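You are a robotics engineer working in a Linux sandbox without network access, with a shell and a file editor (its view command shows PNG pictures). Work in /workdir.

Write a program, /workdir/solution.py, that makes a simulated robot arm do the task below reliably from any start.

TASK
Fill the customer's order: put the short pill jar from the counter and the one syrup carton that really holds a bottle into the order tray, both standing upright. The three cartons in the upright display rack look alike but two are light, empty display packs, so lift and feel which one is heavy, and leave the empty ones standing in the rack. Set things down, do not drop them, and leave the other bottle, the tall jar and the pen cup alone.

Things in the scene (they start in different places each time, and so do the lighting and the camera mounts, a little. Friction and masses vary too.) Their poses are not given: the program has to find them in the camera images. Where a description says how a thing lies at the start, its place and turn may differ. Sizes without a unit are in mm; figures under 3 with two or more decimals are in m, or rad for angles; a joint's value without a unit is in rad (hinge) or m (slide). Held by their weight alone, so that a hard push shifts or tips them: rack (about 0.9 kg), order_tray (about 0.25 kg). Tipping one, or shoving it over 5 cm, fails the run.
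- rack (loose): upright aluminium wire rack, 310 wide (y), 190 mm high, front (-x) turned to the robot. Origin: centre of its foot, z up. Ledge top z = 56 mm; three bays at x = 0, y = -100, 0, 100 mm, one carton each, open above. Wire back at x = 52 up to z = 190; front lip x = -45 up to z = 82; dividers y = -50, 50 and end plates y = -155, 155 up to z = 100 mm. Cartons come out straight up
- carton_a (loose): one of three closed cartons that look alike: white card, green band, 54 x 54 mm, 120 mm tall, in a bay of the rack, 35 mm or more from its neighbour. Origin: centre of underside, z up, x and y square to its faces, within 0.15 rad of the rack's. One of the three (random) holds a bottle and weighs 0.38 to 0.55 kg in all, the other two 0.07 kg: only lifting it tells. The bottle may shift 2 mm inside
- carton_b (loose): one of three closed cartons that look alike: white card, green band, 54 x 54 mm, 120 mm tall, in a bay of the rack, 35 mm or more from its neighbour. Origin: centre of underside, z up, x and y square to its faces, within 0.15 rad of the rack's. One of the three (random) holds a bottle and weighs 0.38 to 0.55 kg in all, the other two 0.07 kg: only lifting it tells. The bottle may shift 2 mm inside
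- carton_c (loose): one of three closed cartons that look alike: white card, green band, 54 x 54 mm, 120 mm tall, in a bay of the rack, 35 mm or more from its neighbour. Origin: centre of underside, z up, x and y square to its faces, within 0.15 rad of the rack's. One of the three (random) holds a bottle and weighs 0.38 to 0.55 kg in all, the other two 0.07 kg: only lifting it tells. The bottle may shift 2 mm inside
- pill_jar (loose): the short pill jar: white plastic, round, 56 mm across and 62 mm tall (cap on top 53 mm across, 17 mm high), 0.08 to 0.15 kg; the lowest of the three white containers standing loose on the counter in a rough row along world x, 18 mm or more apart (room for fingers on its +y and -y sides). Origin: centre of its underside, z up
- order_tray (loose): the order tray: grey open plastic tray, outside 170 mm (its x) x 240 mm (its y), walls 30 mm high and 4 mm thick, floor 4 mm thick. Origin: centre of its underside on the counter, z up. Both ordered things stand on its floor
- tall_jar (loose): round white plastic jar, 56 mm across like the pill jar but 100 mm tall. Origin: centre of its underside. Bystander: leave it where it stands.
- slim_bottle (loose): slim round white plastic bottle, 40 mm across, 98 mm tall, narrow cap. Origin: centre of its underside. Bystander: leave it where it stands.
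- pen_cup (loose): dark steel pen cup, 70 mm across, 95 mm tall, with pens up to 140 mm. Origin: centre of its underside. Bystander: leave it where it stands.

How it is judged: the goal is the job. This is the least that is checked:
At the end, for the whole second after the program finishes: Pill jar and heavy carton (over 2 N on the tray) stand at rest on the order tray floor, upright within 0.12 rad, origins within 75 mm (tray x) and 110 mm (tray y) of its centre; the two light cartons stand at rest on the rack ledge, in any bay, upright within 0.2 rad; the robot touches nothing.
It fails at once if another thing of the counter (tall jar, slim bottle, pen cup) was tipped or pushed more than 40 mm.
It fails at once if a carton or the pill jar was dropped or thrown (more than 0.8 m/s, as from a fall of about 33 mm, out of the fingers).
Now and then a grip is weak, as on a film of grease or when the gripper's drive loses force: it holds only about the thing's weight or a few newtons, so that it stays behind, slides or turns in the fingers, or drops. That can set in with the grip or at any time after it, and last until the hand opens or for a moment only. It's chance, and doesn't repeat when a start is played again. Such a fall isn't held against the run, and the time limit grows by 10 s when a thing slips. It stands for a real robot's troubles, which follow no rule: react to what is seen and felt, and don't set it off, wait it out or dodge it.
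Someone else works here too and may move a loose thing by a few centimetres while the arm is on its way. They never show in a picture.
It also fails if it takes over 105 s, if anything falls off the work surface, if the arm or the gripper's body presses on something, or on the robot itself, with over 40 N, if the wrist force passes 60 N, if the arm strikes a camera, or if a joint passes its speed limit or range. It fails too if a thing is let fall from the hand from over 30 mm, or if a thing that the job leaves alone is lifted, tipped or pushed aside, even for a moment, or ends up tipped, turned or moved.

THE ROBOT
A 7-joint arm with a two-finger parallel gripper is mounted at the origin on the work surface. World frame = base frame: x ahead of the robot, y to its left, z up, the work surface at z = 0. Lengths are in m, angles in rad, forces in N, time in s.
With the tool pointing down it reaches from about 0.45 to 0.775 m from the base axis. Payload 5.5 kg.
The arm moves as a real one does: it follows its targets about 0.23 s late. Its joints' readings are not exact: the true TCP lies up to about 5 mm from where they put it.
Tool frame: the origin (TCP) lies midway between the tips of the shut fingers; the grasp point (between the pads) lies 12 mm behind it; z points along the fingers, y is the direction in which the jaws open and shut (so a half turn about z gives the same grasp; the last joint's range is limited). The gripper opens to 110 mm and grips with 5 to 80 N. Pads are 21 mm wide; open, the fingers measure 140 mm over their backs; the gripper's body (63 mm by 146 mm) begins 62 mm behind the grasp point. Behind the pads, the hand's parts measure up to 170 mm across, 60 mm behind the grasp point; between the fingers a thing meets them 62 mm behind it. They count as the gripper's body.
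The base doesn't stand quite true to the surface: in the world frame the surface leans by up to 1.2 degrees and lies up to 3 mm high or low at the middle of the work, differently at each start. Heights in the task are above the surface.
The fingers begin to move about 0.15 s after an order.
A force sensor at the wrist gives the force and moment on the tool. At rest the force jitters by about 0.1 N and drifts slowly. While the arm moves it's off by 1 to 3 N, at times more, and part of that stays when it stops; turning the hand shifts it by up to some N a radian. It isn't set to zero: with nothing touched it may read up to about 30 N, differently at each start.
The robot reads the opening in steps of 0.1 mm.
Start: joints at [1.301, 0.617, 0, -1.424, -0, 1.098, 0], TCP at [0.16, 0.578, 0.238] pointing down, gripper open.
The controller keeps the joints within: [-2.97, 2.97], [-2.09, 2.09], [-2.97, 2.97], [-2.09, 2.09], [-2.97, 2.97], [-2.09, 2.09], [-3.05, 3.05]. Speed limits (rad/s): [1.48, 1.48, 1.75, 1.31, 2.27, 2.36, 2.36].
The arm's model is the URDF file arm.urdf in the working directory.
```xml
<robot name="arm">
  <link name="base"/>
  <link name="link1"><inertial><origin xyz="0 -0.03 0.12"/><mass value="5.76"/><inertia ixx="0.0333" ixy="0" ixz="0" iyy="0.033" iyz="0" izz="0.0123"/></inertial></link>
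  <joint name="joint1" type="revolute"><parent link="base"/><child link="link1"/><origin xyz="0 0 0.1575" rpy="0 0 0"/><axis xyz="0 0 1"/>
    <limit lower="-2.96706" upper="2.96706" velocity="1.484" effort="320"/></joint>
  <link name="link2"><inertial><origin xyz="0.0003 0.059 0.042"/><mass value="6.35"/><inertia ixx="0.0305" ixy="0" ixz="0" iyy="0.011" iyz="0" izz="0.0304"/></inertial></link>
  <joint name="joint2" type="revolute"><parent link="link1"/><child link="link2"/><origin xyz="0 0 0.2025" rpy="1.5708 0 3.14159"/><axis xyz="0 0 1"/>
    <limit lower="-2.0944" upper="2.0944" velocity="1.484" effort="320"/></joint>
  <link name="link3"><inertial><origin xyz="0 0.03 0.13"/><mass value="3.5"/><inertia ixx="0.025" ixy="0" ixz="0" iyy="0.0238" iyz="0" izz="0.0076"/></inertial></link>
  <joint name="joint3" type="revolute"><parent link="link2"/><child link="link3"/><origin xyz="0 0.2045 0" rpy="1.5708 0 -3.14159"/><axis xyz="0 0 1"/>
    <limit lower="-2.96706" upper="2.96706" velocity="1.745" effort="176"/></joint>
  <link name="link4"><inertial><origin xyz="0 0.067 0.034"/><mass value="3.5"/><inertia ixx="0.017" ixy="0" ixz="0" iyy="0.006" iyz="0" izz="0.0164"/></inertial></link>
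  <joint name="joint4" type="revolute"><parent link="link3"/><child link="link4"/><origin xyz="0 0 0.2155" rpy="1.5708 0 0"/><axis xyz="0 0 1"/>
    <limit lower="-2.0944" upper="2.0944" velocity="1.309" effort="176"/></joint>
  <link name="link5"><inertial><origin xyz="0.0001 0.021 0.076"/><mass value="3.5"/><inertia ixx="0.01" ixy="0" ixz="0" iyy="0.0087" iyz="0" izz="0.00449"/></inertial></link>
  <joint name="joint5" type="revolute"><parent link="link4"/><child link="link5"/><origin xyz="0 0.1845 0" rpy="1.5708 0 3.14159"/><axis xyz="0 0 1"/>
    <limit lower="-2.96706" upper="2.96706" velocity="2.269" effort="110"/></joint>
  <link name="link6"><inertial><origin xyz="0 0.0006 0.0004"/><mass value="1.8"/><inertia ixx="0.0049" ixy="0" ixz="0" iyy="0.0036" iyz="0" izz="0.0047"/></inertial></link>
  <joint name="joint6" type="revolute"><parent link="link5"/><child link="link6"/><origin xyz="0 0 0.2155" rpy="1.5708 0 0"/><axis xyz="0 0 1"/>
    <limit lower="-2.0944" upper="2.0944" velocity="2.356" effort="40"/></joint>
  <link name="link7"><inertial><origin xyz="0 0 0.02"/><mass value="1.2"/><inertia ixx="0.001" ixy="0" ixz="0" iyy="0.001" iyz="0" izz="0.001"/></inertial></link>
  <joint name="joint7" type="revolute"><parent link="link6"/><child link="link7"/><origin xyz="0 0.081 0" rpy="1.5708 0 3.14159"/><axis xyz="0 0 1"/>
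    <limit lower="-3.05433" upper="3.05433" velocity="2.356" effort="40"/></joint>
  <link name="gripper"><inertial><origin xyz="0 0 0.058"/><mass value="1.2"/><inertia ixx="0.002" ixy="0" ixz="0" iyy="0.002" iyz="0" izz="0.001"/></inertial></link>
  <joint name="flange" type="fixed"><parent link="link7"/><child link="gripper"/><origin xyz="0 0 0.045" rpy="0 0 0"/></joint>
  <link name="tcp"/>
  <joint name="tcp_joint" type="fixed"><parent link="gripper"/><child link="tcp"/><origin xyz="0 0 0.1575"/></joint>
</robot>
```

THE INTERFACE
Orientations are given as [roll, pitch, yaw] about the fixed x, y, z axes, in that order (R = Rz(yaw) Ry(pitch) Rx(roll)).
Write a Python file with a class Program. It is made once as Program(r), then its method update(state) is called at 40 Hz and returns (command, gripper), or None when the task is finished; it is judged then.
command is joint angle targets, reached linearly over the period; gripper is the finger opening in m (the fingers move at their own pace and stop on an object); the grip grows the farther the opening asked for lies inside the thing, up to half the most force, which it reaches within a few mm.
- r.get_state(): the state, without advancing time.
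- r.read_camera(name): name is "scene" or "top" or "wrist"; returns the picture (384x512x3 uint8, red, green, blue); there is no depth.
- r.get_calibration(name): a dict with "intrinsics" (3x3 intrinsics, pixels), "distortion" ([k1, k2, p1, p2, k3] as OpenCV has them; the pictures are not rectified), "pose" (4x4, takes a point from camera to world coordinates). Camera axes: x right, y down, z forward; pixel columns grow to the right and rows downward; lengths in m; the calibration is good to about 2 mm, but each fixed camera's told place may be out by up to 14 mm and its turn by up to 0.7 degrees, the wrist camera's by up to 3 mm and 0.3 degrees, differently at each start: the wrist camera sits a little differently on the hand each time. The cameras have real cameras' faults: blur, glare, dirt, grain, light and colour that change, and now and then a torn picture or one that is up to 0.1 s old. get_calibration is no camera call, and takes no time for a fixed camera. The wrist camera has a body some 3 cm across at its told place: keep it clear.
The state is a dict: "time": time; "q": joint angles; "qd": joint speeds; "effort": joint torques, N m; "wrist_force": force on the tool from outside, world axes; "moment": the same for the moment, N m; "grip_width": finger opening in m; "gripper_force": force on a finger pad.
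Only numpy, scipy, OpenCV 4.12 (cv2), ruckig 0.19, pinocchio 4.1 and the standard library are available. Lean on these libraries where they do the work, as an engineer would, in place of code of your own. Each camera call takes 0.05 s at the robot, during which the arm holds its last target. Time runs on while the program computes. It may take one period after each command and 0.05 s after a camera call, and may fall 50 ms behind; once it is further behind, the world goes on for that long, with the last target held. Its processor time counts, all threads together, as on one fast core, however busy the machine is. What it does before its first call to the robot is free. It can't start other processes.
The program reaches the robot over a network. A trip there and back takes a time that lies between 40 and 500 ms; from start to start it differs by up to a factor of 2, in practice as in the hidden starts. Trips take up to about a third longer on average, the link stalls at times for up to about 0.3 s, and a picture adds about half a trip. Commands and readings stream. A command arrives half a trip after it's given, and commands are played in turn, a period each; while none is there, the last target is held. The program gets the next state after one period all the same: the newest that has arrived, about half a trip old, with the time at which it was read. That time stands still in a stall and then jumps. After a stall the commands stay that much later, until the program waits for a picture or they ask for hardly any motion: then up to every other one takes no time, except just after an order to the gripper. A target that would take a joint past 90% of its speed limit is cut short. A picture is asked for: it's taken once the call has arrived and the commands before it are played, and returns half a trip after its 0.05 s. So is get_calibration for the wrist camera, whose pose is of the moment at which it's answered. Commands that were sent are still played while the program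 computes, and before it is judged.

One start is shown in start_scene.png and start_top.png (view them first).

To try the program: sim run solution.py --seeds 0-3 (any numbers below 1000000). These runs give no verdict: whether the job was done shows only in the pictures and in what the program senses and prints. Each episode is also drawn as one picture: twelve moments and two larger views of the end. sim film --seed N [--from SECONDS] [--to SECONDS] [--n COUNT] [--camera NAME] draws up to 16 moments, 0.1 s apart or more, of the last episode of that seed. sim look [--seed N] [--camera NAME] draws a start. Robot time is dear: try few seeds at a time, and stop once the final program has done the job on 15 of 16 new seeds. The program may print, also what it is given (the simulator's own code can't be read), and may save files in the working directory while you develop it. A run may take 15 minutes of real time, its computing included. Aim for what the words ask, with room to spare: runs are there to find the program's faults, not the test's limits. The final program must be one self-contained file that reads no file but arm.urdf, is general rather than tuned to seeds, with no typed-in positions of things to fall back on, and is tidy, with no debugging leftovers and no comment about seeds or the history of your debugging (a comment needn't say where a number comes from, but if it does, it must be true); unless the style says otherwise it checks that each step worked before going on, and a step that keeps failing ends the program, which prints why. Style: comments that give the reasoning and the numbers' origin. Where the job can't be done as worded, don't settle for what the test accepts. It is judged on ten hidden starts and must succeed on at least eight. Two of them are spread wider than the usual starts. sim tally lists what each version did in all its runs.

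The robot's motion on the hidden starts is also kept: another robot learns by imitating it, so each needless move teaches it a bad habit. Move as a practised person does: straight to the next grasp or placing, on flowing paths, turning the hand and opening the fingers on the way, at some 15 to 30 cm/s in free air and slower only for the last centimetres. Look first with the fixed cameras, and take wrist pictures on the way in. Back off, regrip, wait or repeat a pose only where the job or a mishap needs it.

View /workdir/start_scene.png

View /workdir/start_top.png

```bash
cd /workdir; ls -la; sim --help; sim run --help; sim look --help; sim film --help; nproc; python3 -V
```

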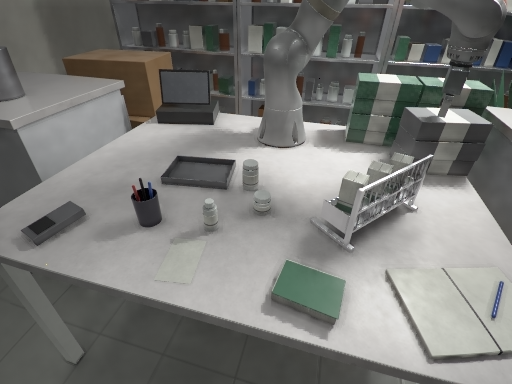

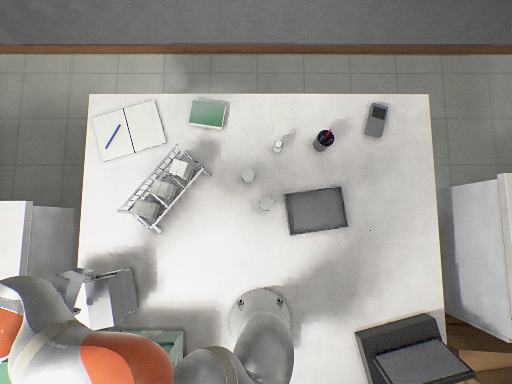

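```text
total 560
drwxr-xr-x  3 agent agent   4096 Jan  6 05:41 .
drwxr-xr-x 23 root  root    4096 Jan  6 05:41 ..
-rw-r--r--  1 agent agent   3287 Jan  1  1970 arm.urdf
drwxr-xr-x  2 agent agent   4096 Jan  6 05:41 pics
-rw-r--r--  1 agent agent 222689 Jan  1  1970 start_scene.png
-rw-r--r--  1 agent agent 331666 Jan  1  1970 start_top.png
usage: sim [-h] {run,look,film,tally} ...

positional arguments:
  {run,look,film,tally}

options:
  -h, --help            show this help message and exit
usage: sim run [-h] [--seeds SEEDS] [--film] program

positional arguments:
  program

options:
  -h, --help     show this help message and exit
  --seeds SEEDS
  --film
usage: sim look [-h] [--seed SEED] [--camera CAMERA]

options:
  -h, --help       show this help message and exit
  --seed SEED
  --camera CAMERA
usage: sim film [-h] [--seed SEED] [--from START] [--to STOP] [--n N]
                [--camera CAMERA]

options:
  -h, --help       show this help message and exit
  --seed SEED
  --from START
  --to STOP
  --n N
  --camera CAMERA
4
Python 3.13.15
```

```bash
cd /workdir; for s in 0 1 2 3; do sim look --seed $s; done; sim look --seed 0 --camera wrist; ls -la pics; python3 -c "
import cv2,scipy,pinocchio,ruckig,numpy;print(numpy.__version__,scipy.__version__)"; pip list 2>/dev/null
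```

```text
picture: /workdir/pics/look_1.png
picture: /workdir/pics/look_2.png
picture: /workdir/pics/look_3.png
picture: /workdir/pics/look_4.png
picture: /workdir/pics/look_5.png
total 1204
drwxr-xr-x 2 agent agent   4096 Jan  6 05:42 .
drwxr-xr-x 3 agent agent   4096 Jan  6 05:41 ..
-rw-r--r-- 1 agent agent 357665 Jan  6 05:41 look_1.png
-rw-r--r-- 1 agent agent 220368 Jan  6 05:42 look_2.png
-rw-r--r-- 1 agent agent 218549 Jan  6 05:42 look_3.png
-rw-r--r-- 1 agent agent 217333 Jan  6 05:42 look_4.png
-rw-r--r-- 1 agent agent 198506 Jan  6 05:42 look_5.png
2.3.5 1.16.1
```

View /workdir/pics/look_1.png

View /workdir/pics/look_2.png

View /workdir/pics/look_5.png

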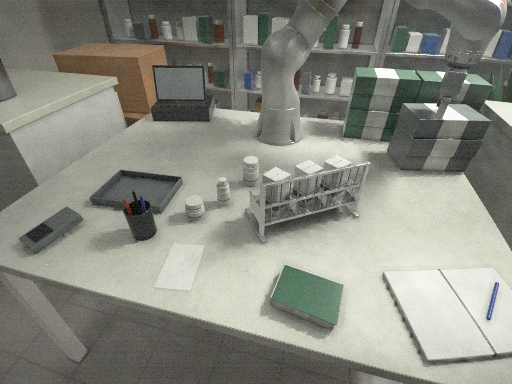

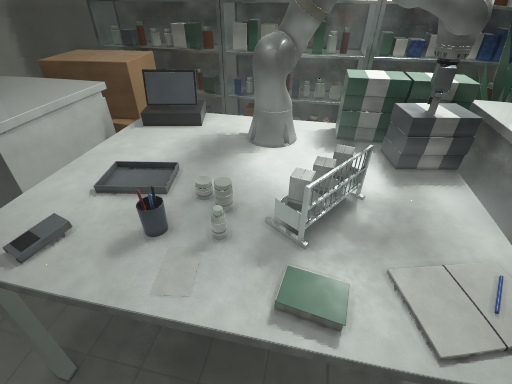

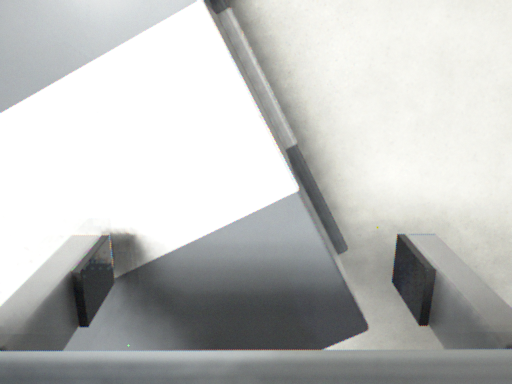

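```bash
cd /workdir; mkdir -p data dev; cat > dev/grab.py <<'E'
import numpy as np, pickle, os, time
class Program:
    def __init__(s, r):
        s.r=r; d={}
        for n in ("scene","top","wrist"):
            t0=r.get_state()["time"]
            d[n]=[r.read_camera(n) for _ in range(2 if n!="wrist" else 1)]
            d[n+"_cal"]=r.get_calibration(n)
            print(n,t0,r.get_state()["time"])
        d["state"]=r.get_state()
        k=len([f for f in os.listdir("/workdir/data") if f.startswith("g")])
        pickle.dump(d,open(f"/workdir/data/g{k}.pkl","wb"))
        if k==0:
            np.set_printoptions(precision=4,suppress=True)
            for n in ("scene","top","wrist"): print(d[n+"_cal"])
            print(d["state"])
    def update(s,st): return None
E
time sim run dev/grab.py --seeds 0-1; ls data pics
```

```text
seed 0: ran (2.57 s)
  peaks (forces smoothed over 0.04 s; joint_speed as a share of its limit): {'wrist_N': 0.04, 'joint_speed': 0.0}
  printed:
    scene 0.0 0.4
    top 0.4 0.8333
    wrist 0.8333 1.1917
    {'intrinsics': array([[271.4  ,   0.   , 253.124],
           [  0.   , 270.664, 185.908],
           [  0.   ,   0.   ,   1.   ]]), 'distortion': array([ 0.057, -0.05 ,  0.   ,  0.   ,  0.   ]), 'pose': array([[-0.2483,  0.5669, -0.7855,  1.2149],
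           [ 0.9684,  0.1653, -0.1868,  0.1769],
           [ 0.0239, -0.807 , -0.59  ,  0.5942],
           [ 0.    ,  0.    ,  0.    ,  1.    ]])}
    {'intrinsics': array([[293.384,   0.   , 256.524],
           [  0.   , 293.432, 185.292],
           [  0.   ,   0.   ,   1.   ]]), 'distortion': array([-0.0328,  0.0366, -0.0002,  0.    , -0.0126]), 'pose': array([[-0.013 , -0.994 ,  0.1088,  0.4068],
           [-0.9999,  0.014 ,  0.0082, -0.0146],
           [-0.0097, -0.1086, -0.994 ,  1.2033],
           [ 0.    ,  0.    ,  0.    ,  1.    ]])}
    {'intrinsics': array([[391.672,   0.   , 253.028],
           [  0.   , 391.672, 173.652],
           [  0.   ,   0.   ,   1.   ]]), 'distortion': array([0., 0., 0., 0., 0.]), 'pose': array([[ 0.9637, -0.2553, -0.0774,  0.1807],
           [-0.2668, -0.9227, -0.2782,  0.6509],
           [-0.0004,  0.2888, -0.9574,  0.3745],
           [ 0.    ,  0.    ,  0.    ,  1.    ]])}
    {'time': 1.1917, 'q': array([ 1.301 ,  0.6173,  0.    , -1.4244,  0.    ,  1.0983, -0.    ]), 'qd': array([ 0.0007,  0.0001, -0.0004,  0.0002, -0.0015,  0.0027,  0.0004]), 'effort': array([ -0.2221, -60.6532,  -0.6805,  24.5097,  -0.6497,   0.042 ,
             0.0026]), 'wrist_force': array([  5.4845,  10.8134, -18.1932]), 'moment': array([ 0.4644, -0.0361,  0.1047]), 'gripper_force': 0.0, 'grip_width': 0.110553}
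seed 1: ran (2.98 s)
  peaks (forces smoothed over 0.04 s; joint_speed as a share of its limit): {'wrist_N': 0.03, 'joint_speed': 0.0}
  printed:
    scene 0.0 0.4833
    top 0.4833 1.1167
    wrist 1.1167 1.6083
2 run
data:
g0.pkl
g1.pkl

pics:
look_1.png
look_2.png
look_3.png
look_4.png
look_5.png

real	0m5.749s
user	0m0.034s
sys	0m0.007s
```

```bash
cd /workdir; sim run dev/grab.py --seeds 2-15 | grep -E "seed|wrist "; cat > dev/mont.py <<'E'
import pickle,cv2,numpy as np
for nm,(x0,x1,y0,y1) in (("top",(70,450,80,290)),("scene",(50,470,110,290))):
  for h in range(2):
    ims=[]
    for k in range(8*h,8*h+8):
        d=pickle.load(open(f"data/g{k}.pkl","rb"))
        im=cv2.resize(d[nm][0][y0:y1,x0:x1,::-1],None,fx=2,fy=2,interpolation=cv2.INTER_CUBIC)
        cv2.putText(im,str(k),(5,20),0,.7,(0,0,255),2); ims.append(im)
    cv2.imwrite(f"pics/m_{nm}{h}.png",np.vstack([np.hstack(ims[i:i+2]) for i in range(0,8,2)]))
for k in range(16):
    d=pickle.load(open(f"data/g{k}.pkl","rb"))
    print(k,d["scene_cal"]["pose"][:3,3].round(3),d["top_cal"]["pose"][:3,3].round(3),d["wrist_cal"]["pose"][:3,3].round(3),d["state"]["q"].round(3),d["wrist_cal"]["intrinsics"][0,0])
E
python3 dev/mont.py
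```

View /workdir/pics/m_top0.png

View /workdir/pics/m_scene0.png

View /workdir/pics/m_top1.png

View /workdir/pics/m_scene1.png

```text
seed 2: ran (2.59 s)
    wrist 0.9083 1.2417
seed 3: ran (2.43 s)
    wrist 0.7583 1.075
seed 4: ran (3.03 s)
    wrist 1.1333 1.625
seed 5: ran (2.67 s)
    wrist 0.9667 1.3083
seed 6: ran (2.87 s)
    wrist 0.9 1.4917
seed 7: ran (2.56 s)
    wrist 0.85 1.2
seed 8: ran (2.98 s)
    wrist 1.125 1.6
seed 9: ran (2.93 s)
    wrist 1.0917 1.5583
seed 10: ran (2.57 s)
    wrist 0.7917 1.2167
seed 11: ran (3.04 s)
    wrist 1.1083 1.6333
seed 12: ran (3.03 s)
    wrist 1.15 1.6583
seed 13: ran (2.48 s)
    wrist 0.8083 1.125
seed 14: ran (2.53 s)
    wrist 0.825 1.175
seed 15: ran (2.98 s)
    wrist 1.1333 1.6083
0 [1.215 0.177 0.594] [ 0.407 -0.015  1.203] [0.181 0.651 0.374] [ 1.301  0.617  0.    -1.424  0.     1.098 -0.   ] 391.672
1 [1.23  0.165 0.532] [0.399 0.014 1.218] [0.181 0.651 0.374] [ 1.301  0.617 -0.    -1.424 -0.     1.098  0.   ] 391.672
2 [1.222 0.179 0.582] [0.385 0.002 1.224] [0.181 0.651 0.374] [ 1.301  0.617 -0.    -1.424  0.     1.098 -0.   ] 391.672
3 [1.229 0.188 0.572] [0.393 0.008 1.229] [0.181 0.651 0.374] [ 1.301  0.617  0.    -1.424  0.     1.098 -0.   ] 391.672
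4 [1.225 0.166 0.574] [3.940e-01 1.000e-03 1.205e+00] [0.181 0.651 0.374] [ 1.301  0.617  0.    -1.424 -0.     1.098 -0.   ] 391.672
5 [1.237 0.207 0.57 ] [0.396 0.002 1.22 ] [0.181 0.651 0.374] [ 1.301  0.617 -0.    -1.424 -0.     1.098  0.   ] 391.672
6 [1.202 0.164 0.556] [ 0.363 -0.021  1.201] [0.181 0.651 0.374] [ 1.301  0.617  0.    -1.424  0.     1.098  0.   ] 391.672
7 [1.226 0.182 0.574] [ 0.434 -0.007  1.217] [0.181 0.651 0.374] [ 1.301  0.617 -0.    -1.424 -0.     1.098 -0.   ] 391.672
8 [1.225 0.199 0.547] [0.415 0.022 1.225] [0.181 0.651 0.374] [ 1.301  0.617 -0.    -1.424 -0.     1.098 -0.   ] 391.672
9 [1.256 0.188 0.539] [0.423 0.016 1.218] [0.181 0.651 0.374] [ 1.301  0.617  0.    -1.424 -0.     1.098 -0.   ] 391.672
10 [1.225 0.191 0.565] [ 0.437 -0.014  1.23 ] [0.181 0.651 0.374] [ 1.301  0.617 -0.    -1.424  0.     1.098  0.   ] 391.672
11 [1.204 0.206 0.57 ] [0.376 0.01  1.226] [0.181 0.651 0.374] [ 1.301  0.617 -0.    -1.424  0.     1.098  0.   ] 391.672
12 [1.242 0.188 0.568] [0.432 0.003 1.23 ] [0.181 0.651 0.374] [ 1.301  0.617  0.    -1.424 -0.     1.098 -0.   ] 391.672
13 [1.212 0.201 0.586] [0.383 0.029 1.209] [0.181 0.651 0.374] [ 1.301  0.617  0.    -1.424  0.     1.098 -0.   ] 391.672
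14 [1.226 0.184 0.569] [0.402 0.025 1.216] [0.181 0.651 0.374] [ 1.301  0.617  0.    -1.424  0.     1.098 -0.   ] 391.672
15 [1.212 0.152 0.555] [ 0.391 -0.006  1.224] [0.181 0.651 0.374] [ 1.301  0.617  0.    -1.424  0.     1.098  0.   ] 391.672
```

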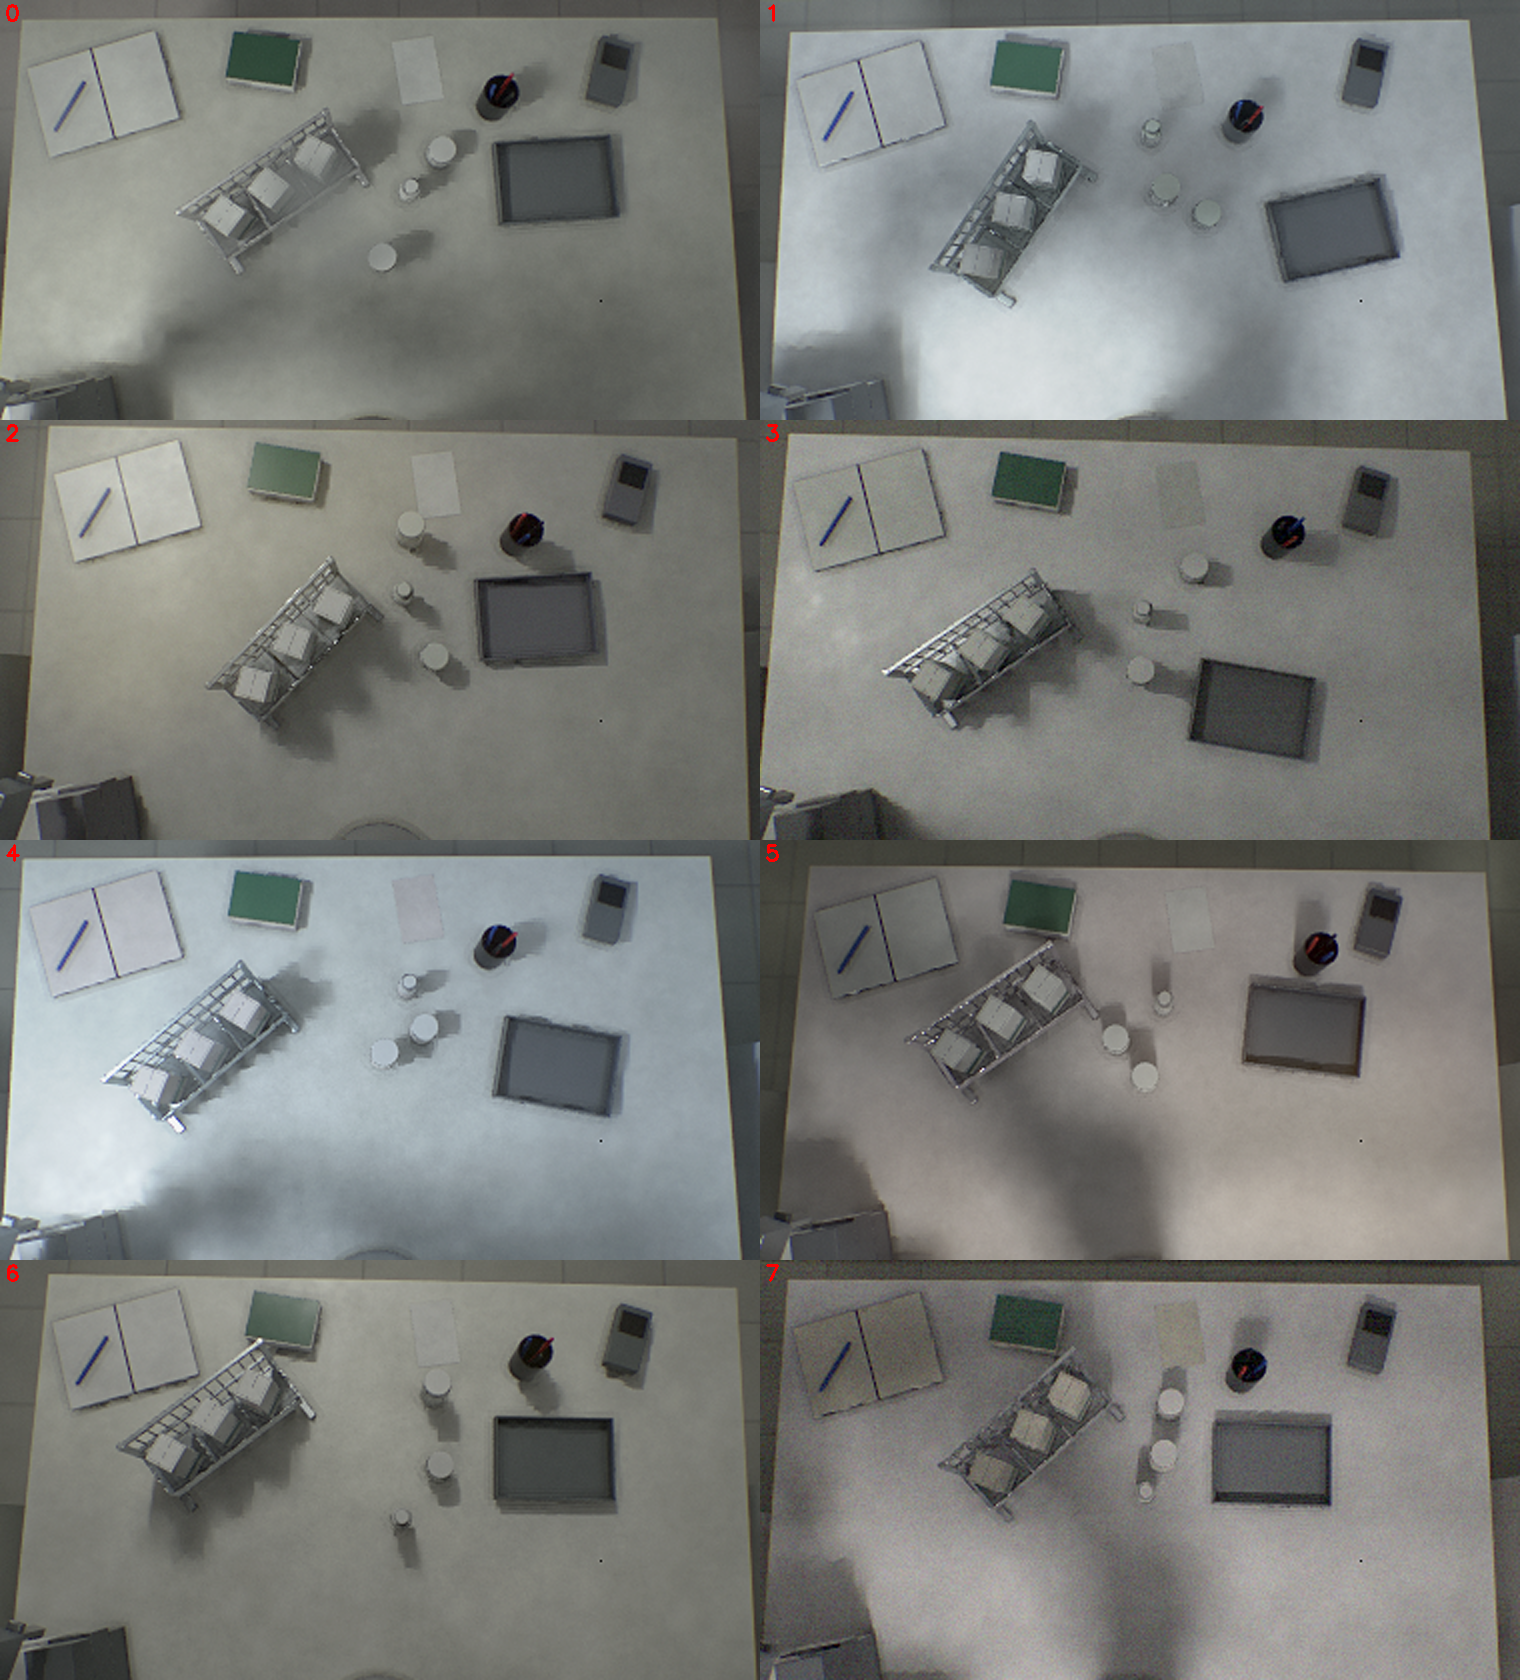

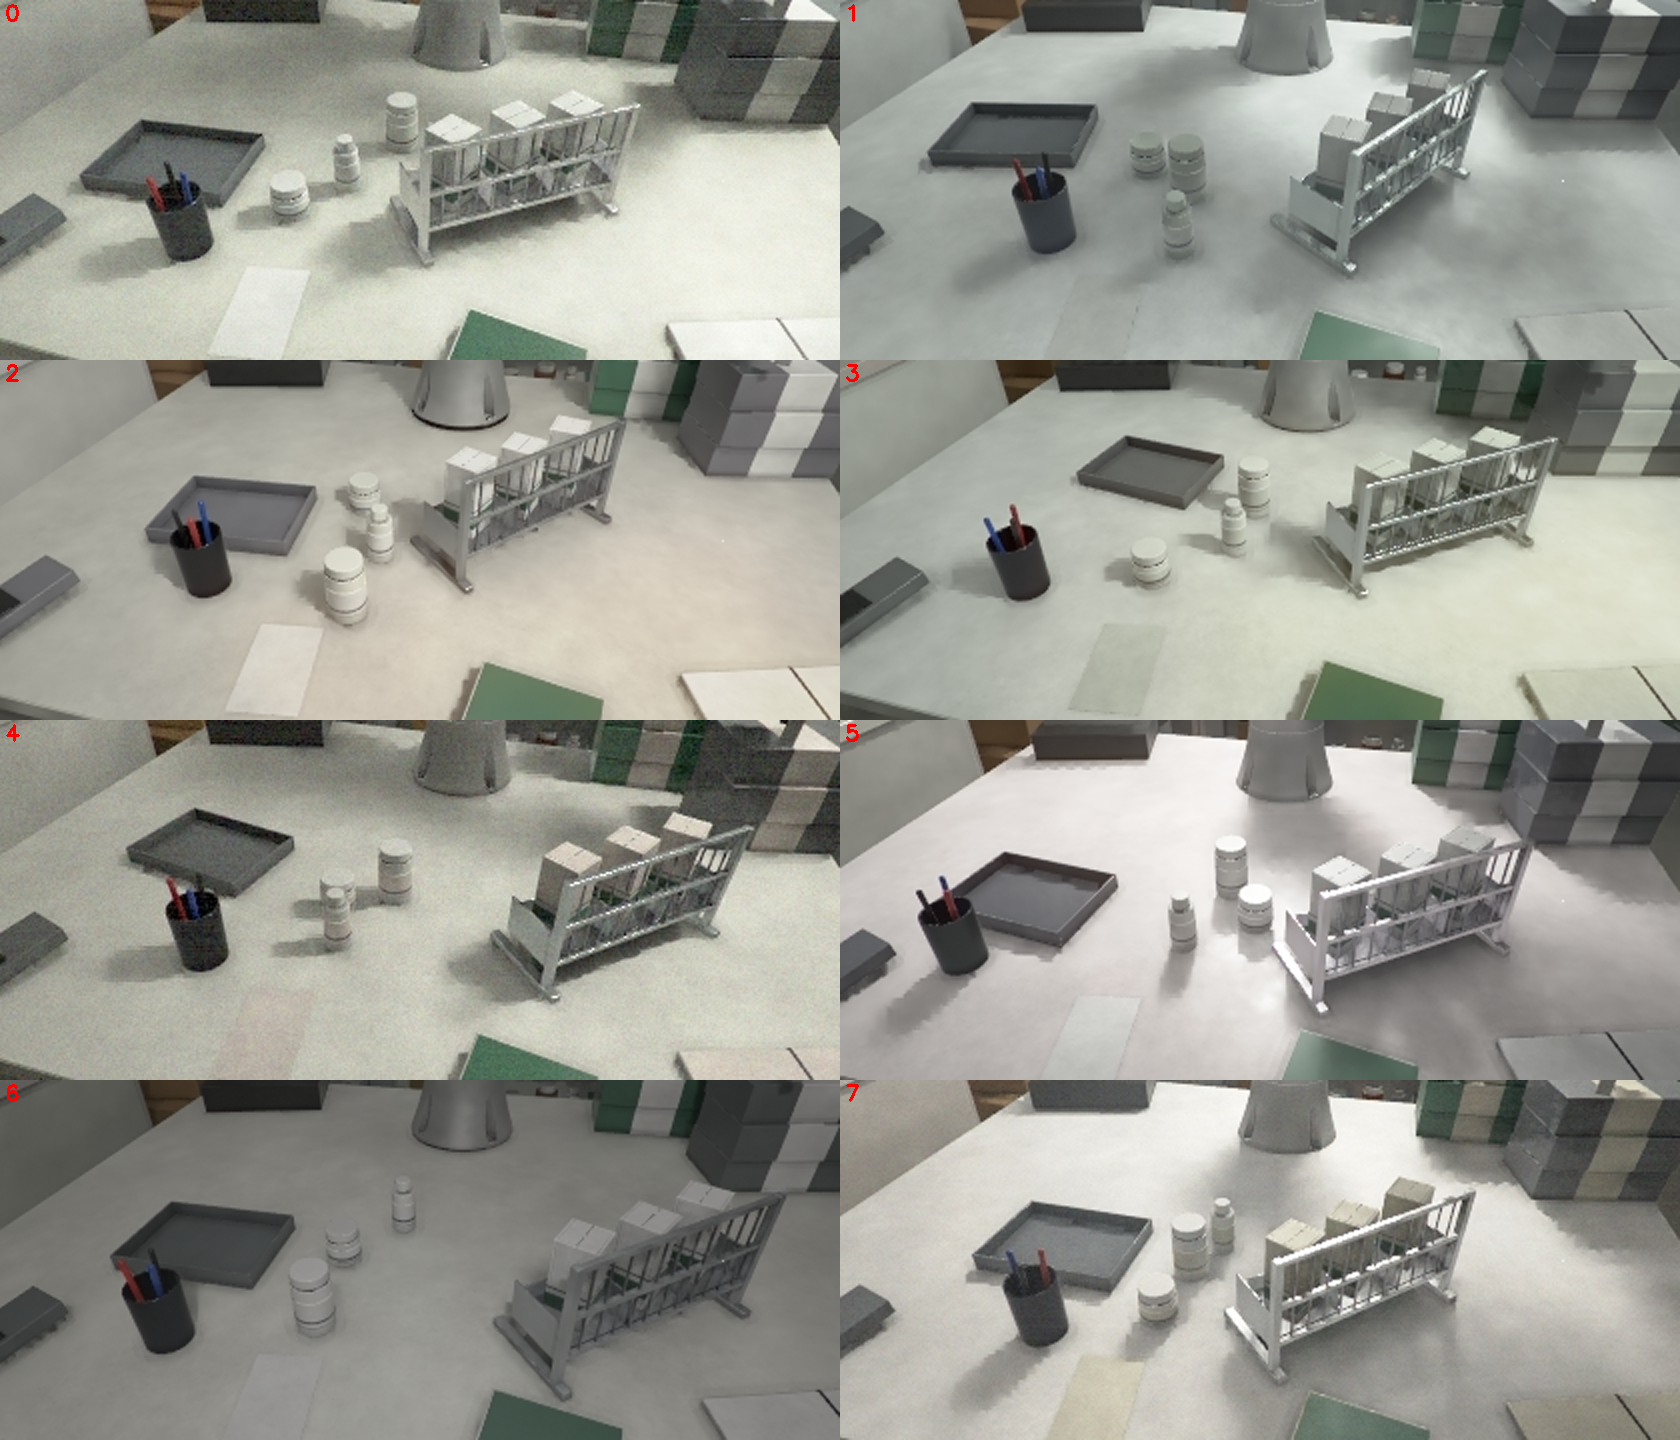

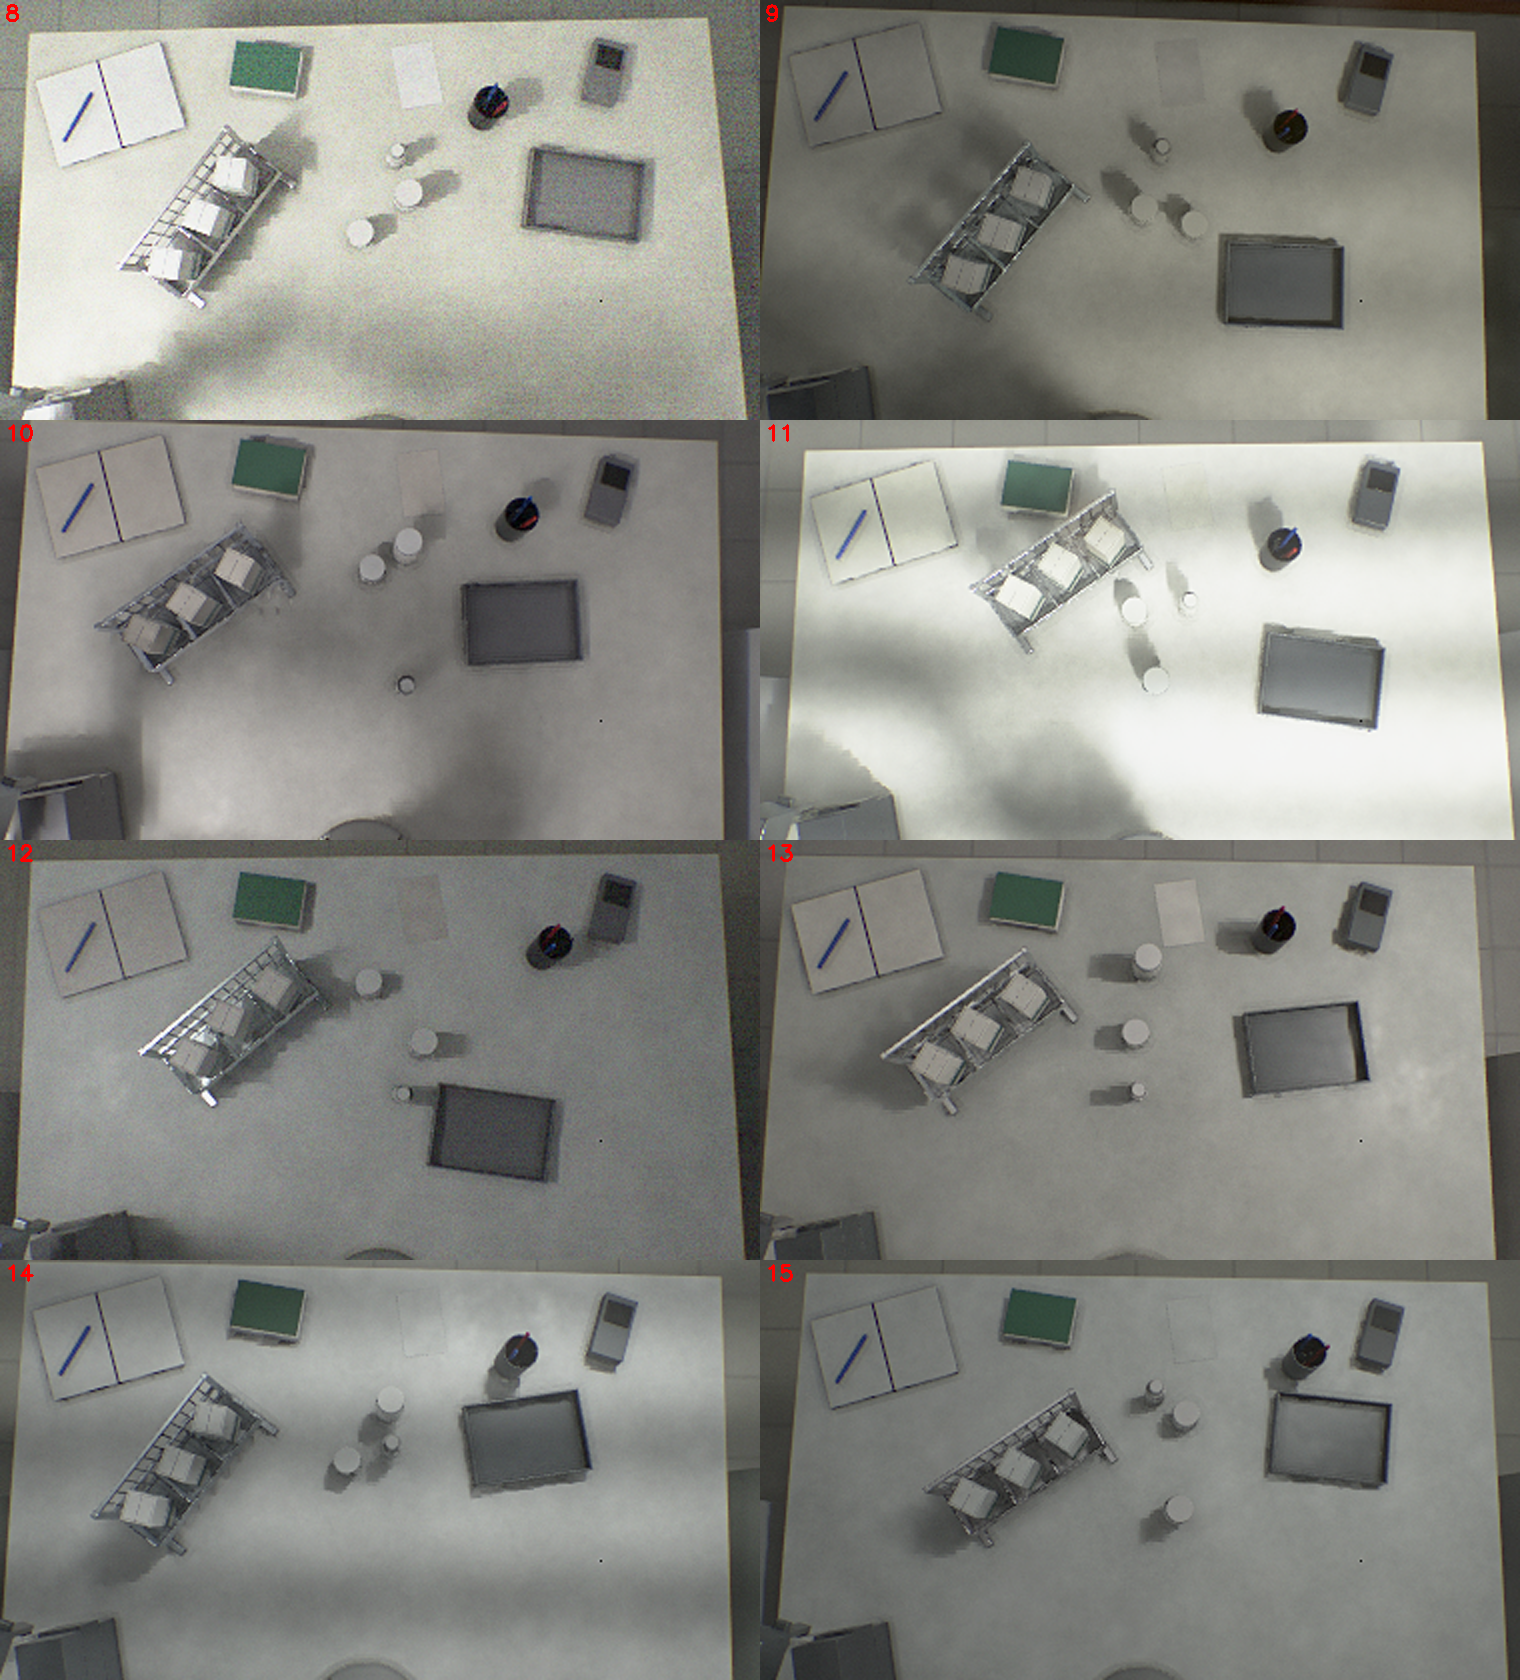

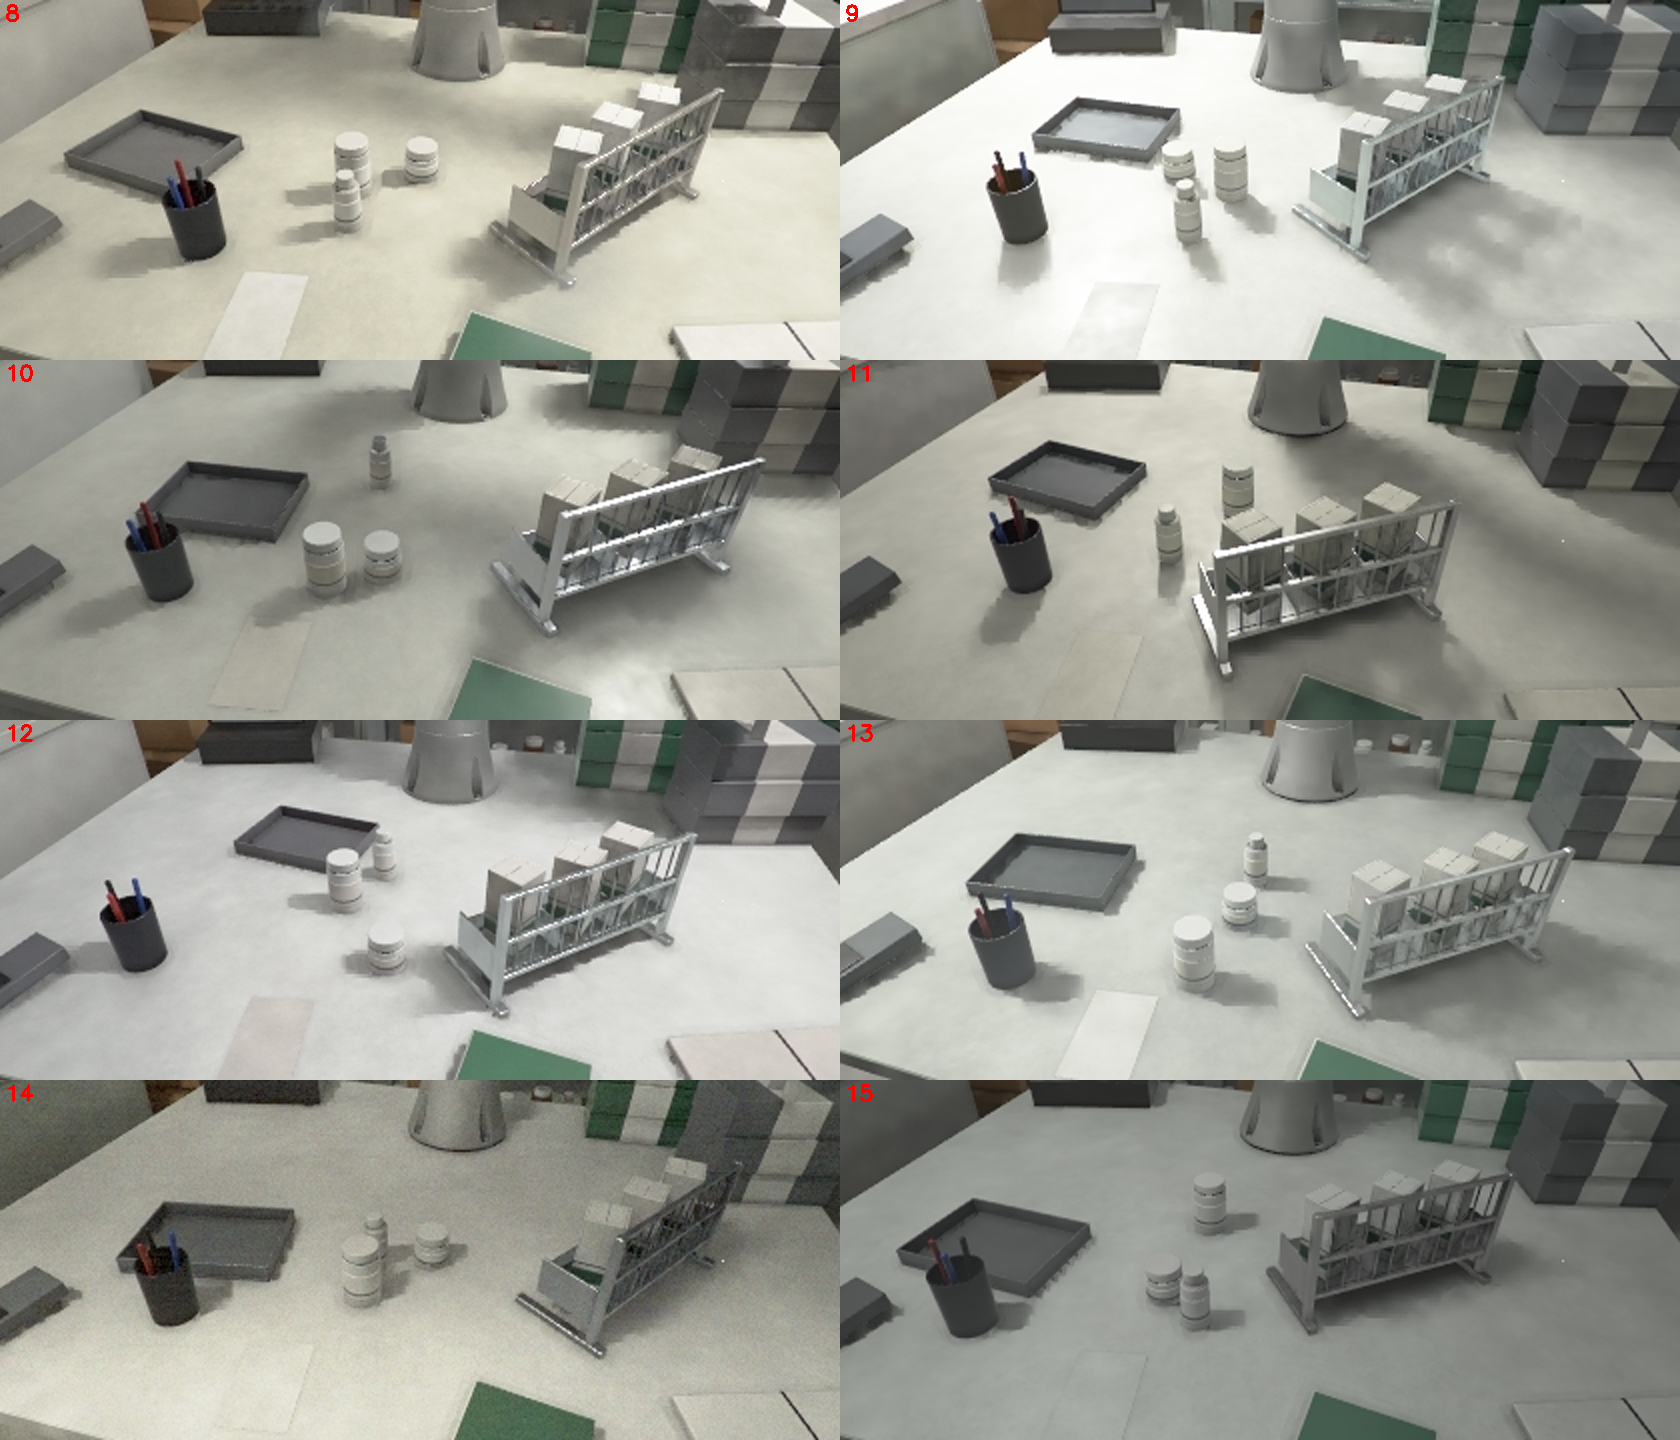

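```bash
cd /workdir; cat > dev/survey.py <<'E'
import numpy as np, pickle, os, pinocchio as pin
M=pin.buildModelFromUrdf("/workdir/arm.urdf"); D=M.createData(); F=M.getFrameId("tcp")
def fk(q):
    pin.framesForwardKinematics(M,D,q); return D.oMf[F].homogeneous.copy()
def Rz(a): return pin.exp3(np.array([0,0,a]))
def ik(q,p,R):
    q=q.copy()
    for _ in range(5):
        T=fk(q); e=np.r_[p-T[:3,3],pin.log3(R@T[:3,:3].T),-q[2]]
        J=np.vstack([pin.computeFrameJacobian(M,D,q,F,pin.LOCAL_WORLD_ALIGNED),np.eye(7)[2]])
        q+=np.linalg.solve(J,e)
    return q
class Program:
    def __init__(s,r):
        s.r=r; s.g=s.run(); s.log=[]; s.pics=[]
    def update(s,st):
        s.st=st; c=next(s.g,None); s.log.append((st,c))
        if c is None:
            k=len([f for f in os.listdir("/workdir/data") if f.startswith("s")])
            pickle.dump((s.log,s.pics),open(f"/workdir/data/s{k}.pkl","wb"))
        return c
    def run(s):
        q=s.st["q"].copy(); T=fk(q); p=T[:3,3]; R0=Rz(-q[0])@T[:3,:3]; yaw=q[0]; print(R0.round(3))
        for (t,y,w) in [((.2,.56,.29),1.2,.11),((.58,.3,.29),.7,.075),((.58,.3,.23),.7,.075),((.58,0,.25),0,.075),((.62,-.05,.17),0,.075),((.55,-.28,.2),0,.054)]:
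            t=np.array(t); n=int(40*max(.8,np.linalg.norm(t-p)/.16))
            for i in range(1,n+1):
                u=i/n; u=u**3*(10-15*u+6*u*u)
                q=ik(q,p+(t-p)*u,Rz(yaw+(y-yaw)*u)@R0); yield q,w
            p,yaw=t,y
            for i in range(20): yield q,w
            im=s.r.read_camera("wrist"); st=s.r.get_state(); cal=s.r.get_calibration("wrist")
            print((np.linalg.inv(fk(s.r.get_state()["q"]))@cal["pose"]).round(4)[:3].ravel())
            s.pics.append((im,st,cal,s.r.read_camera("scene")))
E
sim run dev/survey.py --seeds 4-5; cat > dev/m2.py <<'E'
import pickle,cv2,numpy as np
rows=[]
for k in range(2):
    log,p=pickle.load(open(f"data/s{k}.pkl","rb"))
    rows+= [np.hstack([x[0] for x in p[1:4]]),np.hstack([p[4][0],p[5][0],p[4][3]])]
cv2.imwrite("pics/a.png",np.vstack(rows)[...,::-1])
E
python3 dev/m2.py
```

View /workdir/pics/a.png

```text
seed 4: ran (17.6 s)
  peaks (forces smoothed over 0.04 s; joint_speed as a share of its limit): {'wrist_N': 2.67, 'joint_speed': 0.34}
  printed:
    [[-1.    -0.     0.002]
     [-0.     1.     0.   ]
     [-0.002  0.    -1.   ]]
    [ 3.000e-04  9.569e-01  2.903e-01 -7.570e-02 -1.000e+00  2.000e-04
      5.000e-04 -7.000e-04  4.000e-04 -2.903e-01  9.569e-01 -1.368e-01]
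    [ 3.000e-04  9.569e-01  2.903e-01 -7.570e-02 -1.000e+00  2.000e-04
      5.000e-04 -7.000e-04  4.000e-04 -2.903e-01  9.569e-01 -1.369e-01]
    [ 3.000e-04  9.569e-01  2.903e-01 -7.570e-02 -1.000e+00  2.000e-04
      5.000e-04 -7.000e-04  4.000e-04 -2.903e-01  9.569e-01 -1.368e-01]
    [ 3.000e-04  9.569e-01  2.903e-01 -7.570e-02 -1.000e+00  2.000e-04
      5.000e-04 -7.000e-04  4.000e-04 -2.903e-01  9.569e-01 -1.369e-01]
    [ 3.000e-04  9.569e-01  2.903e-01 -7.570e-02 -1.000e+00  2.000e-04
      5.000e-04 -7.000e-04  4.000e-04 -2.903e-01  9.569e-01 -1.369e-01]
    [ 3.000e-04  9.569e-01  2.903e-01 -7.570e-02 -1.000e+00  2.000e-04
      5.000e-04 -7.000e-04  4.000e-04 -2.903e-01  9.569e-01 -1.368e-01]
seed 5: ran (16.44 s)
  peaks (forces smoothed over 0.04 s; joint_speed as a share of its limit): {'wrist_N': 1.54, 'joint_speed': 0.34}
  printed:
    [[-1.    -0.     0.002]
     [-0.     1.     0.   ]
     [-0.002  0.    -1.   ]]
    [ 3.000e-04  9.569e-01  2.903e-01 -7.570e-02 -1.000e+00  2.000e-04
      5.000e-04 -6.000e-04  4.000e-04 -2.903e-01  9.569e-01 -1.369e-01]
    [ 3.000e-04  9.569e-01  2.903e-01 -7.570e-02 -1.000e+00  2.000e-04
      5.000e-04 -7.000e-04  4.000e-04 -2.903e-01  9.569e-01 -1.369e-01]
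    [ 3.000e-04  9.569e-01  2.903e-01 -7.570e-02 -1.000e+00  2.000e-04
      5.000e-04 -7.000e-04  4.000e-04 -2.903e-01  9.569e-01 -1.369e-01]
    [ 3.000e-04  9.569e-01  2.903e-01 -7.570e-02 -1.000e+00  2.000e-04
      5.000e-04 -7.000e-04  4.000e-04 -2.903e-01  9.569e-01 -1.369e-01]
    [ 3.000e-04  9.569e-01  2.903e-01 -7.570e-02 -1.000e+00  2.000e-04
      5.000e-04 -7.000e-04  4.000e-04 -2.903e-01  9.569e-01 -1.369e-01]
    [ 3.000e-04  9.569e-01  2.903e-01 -7.570e-02 -1.000e+00  2.000e-04
      5.000e-04 -7.000e-04  4.000e-04 -2.903e-01  9.569e-01 -1.368e-01]
seed 4 drawn, picture: /workdir/pics/film_18_4.png
seed 5 drawn, picture: /workdir/pics/film_18_5.png
2 run
```

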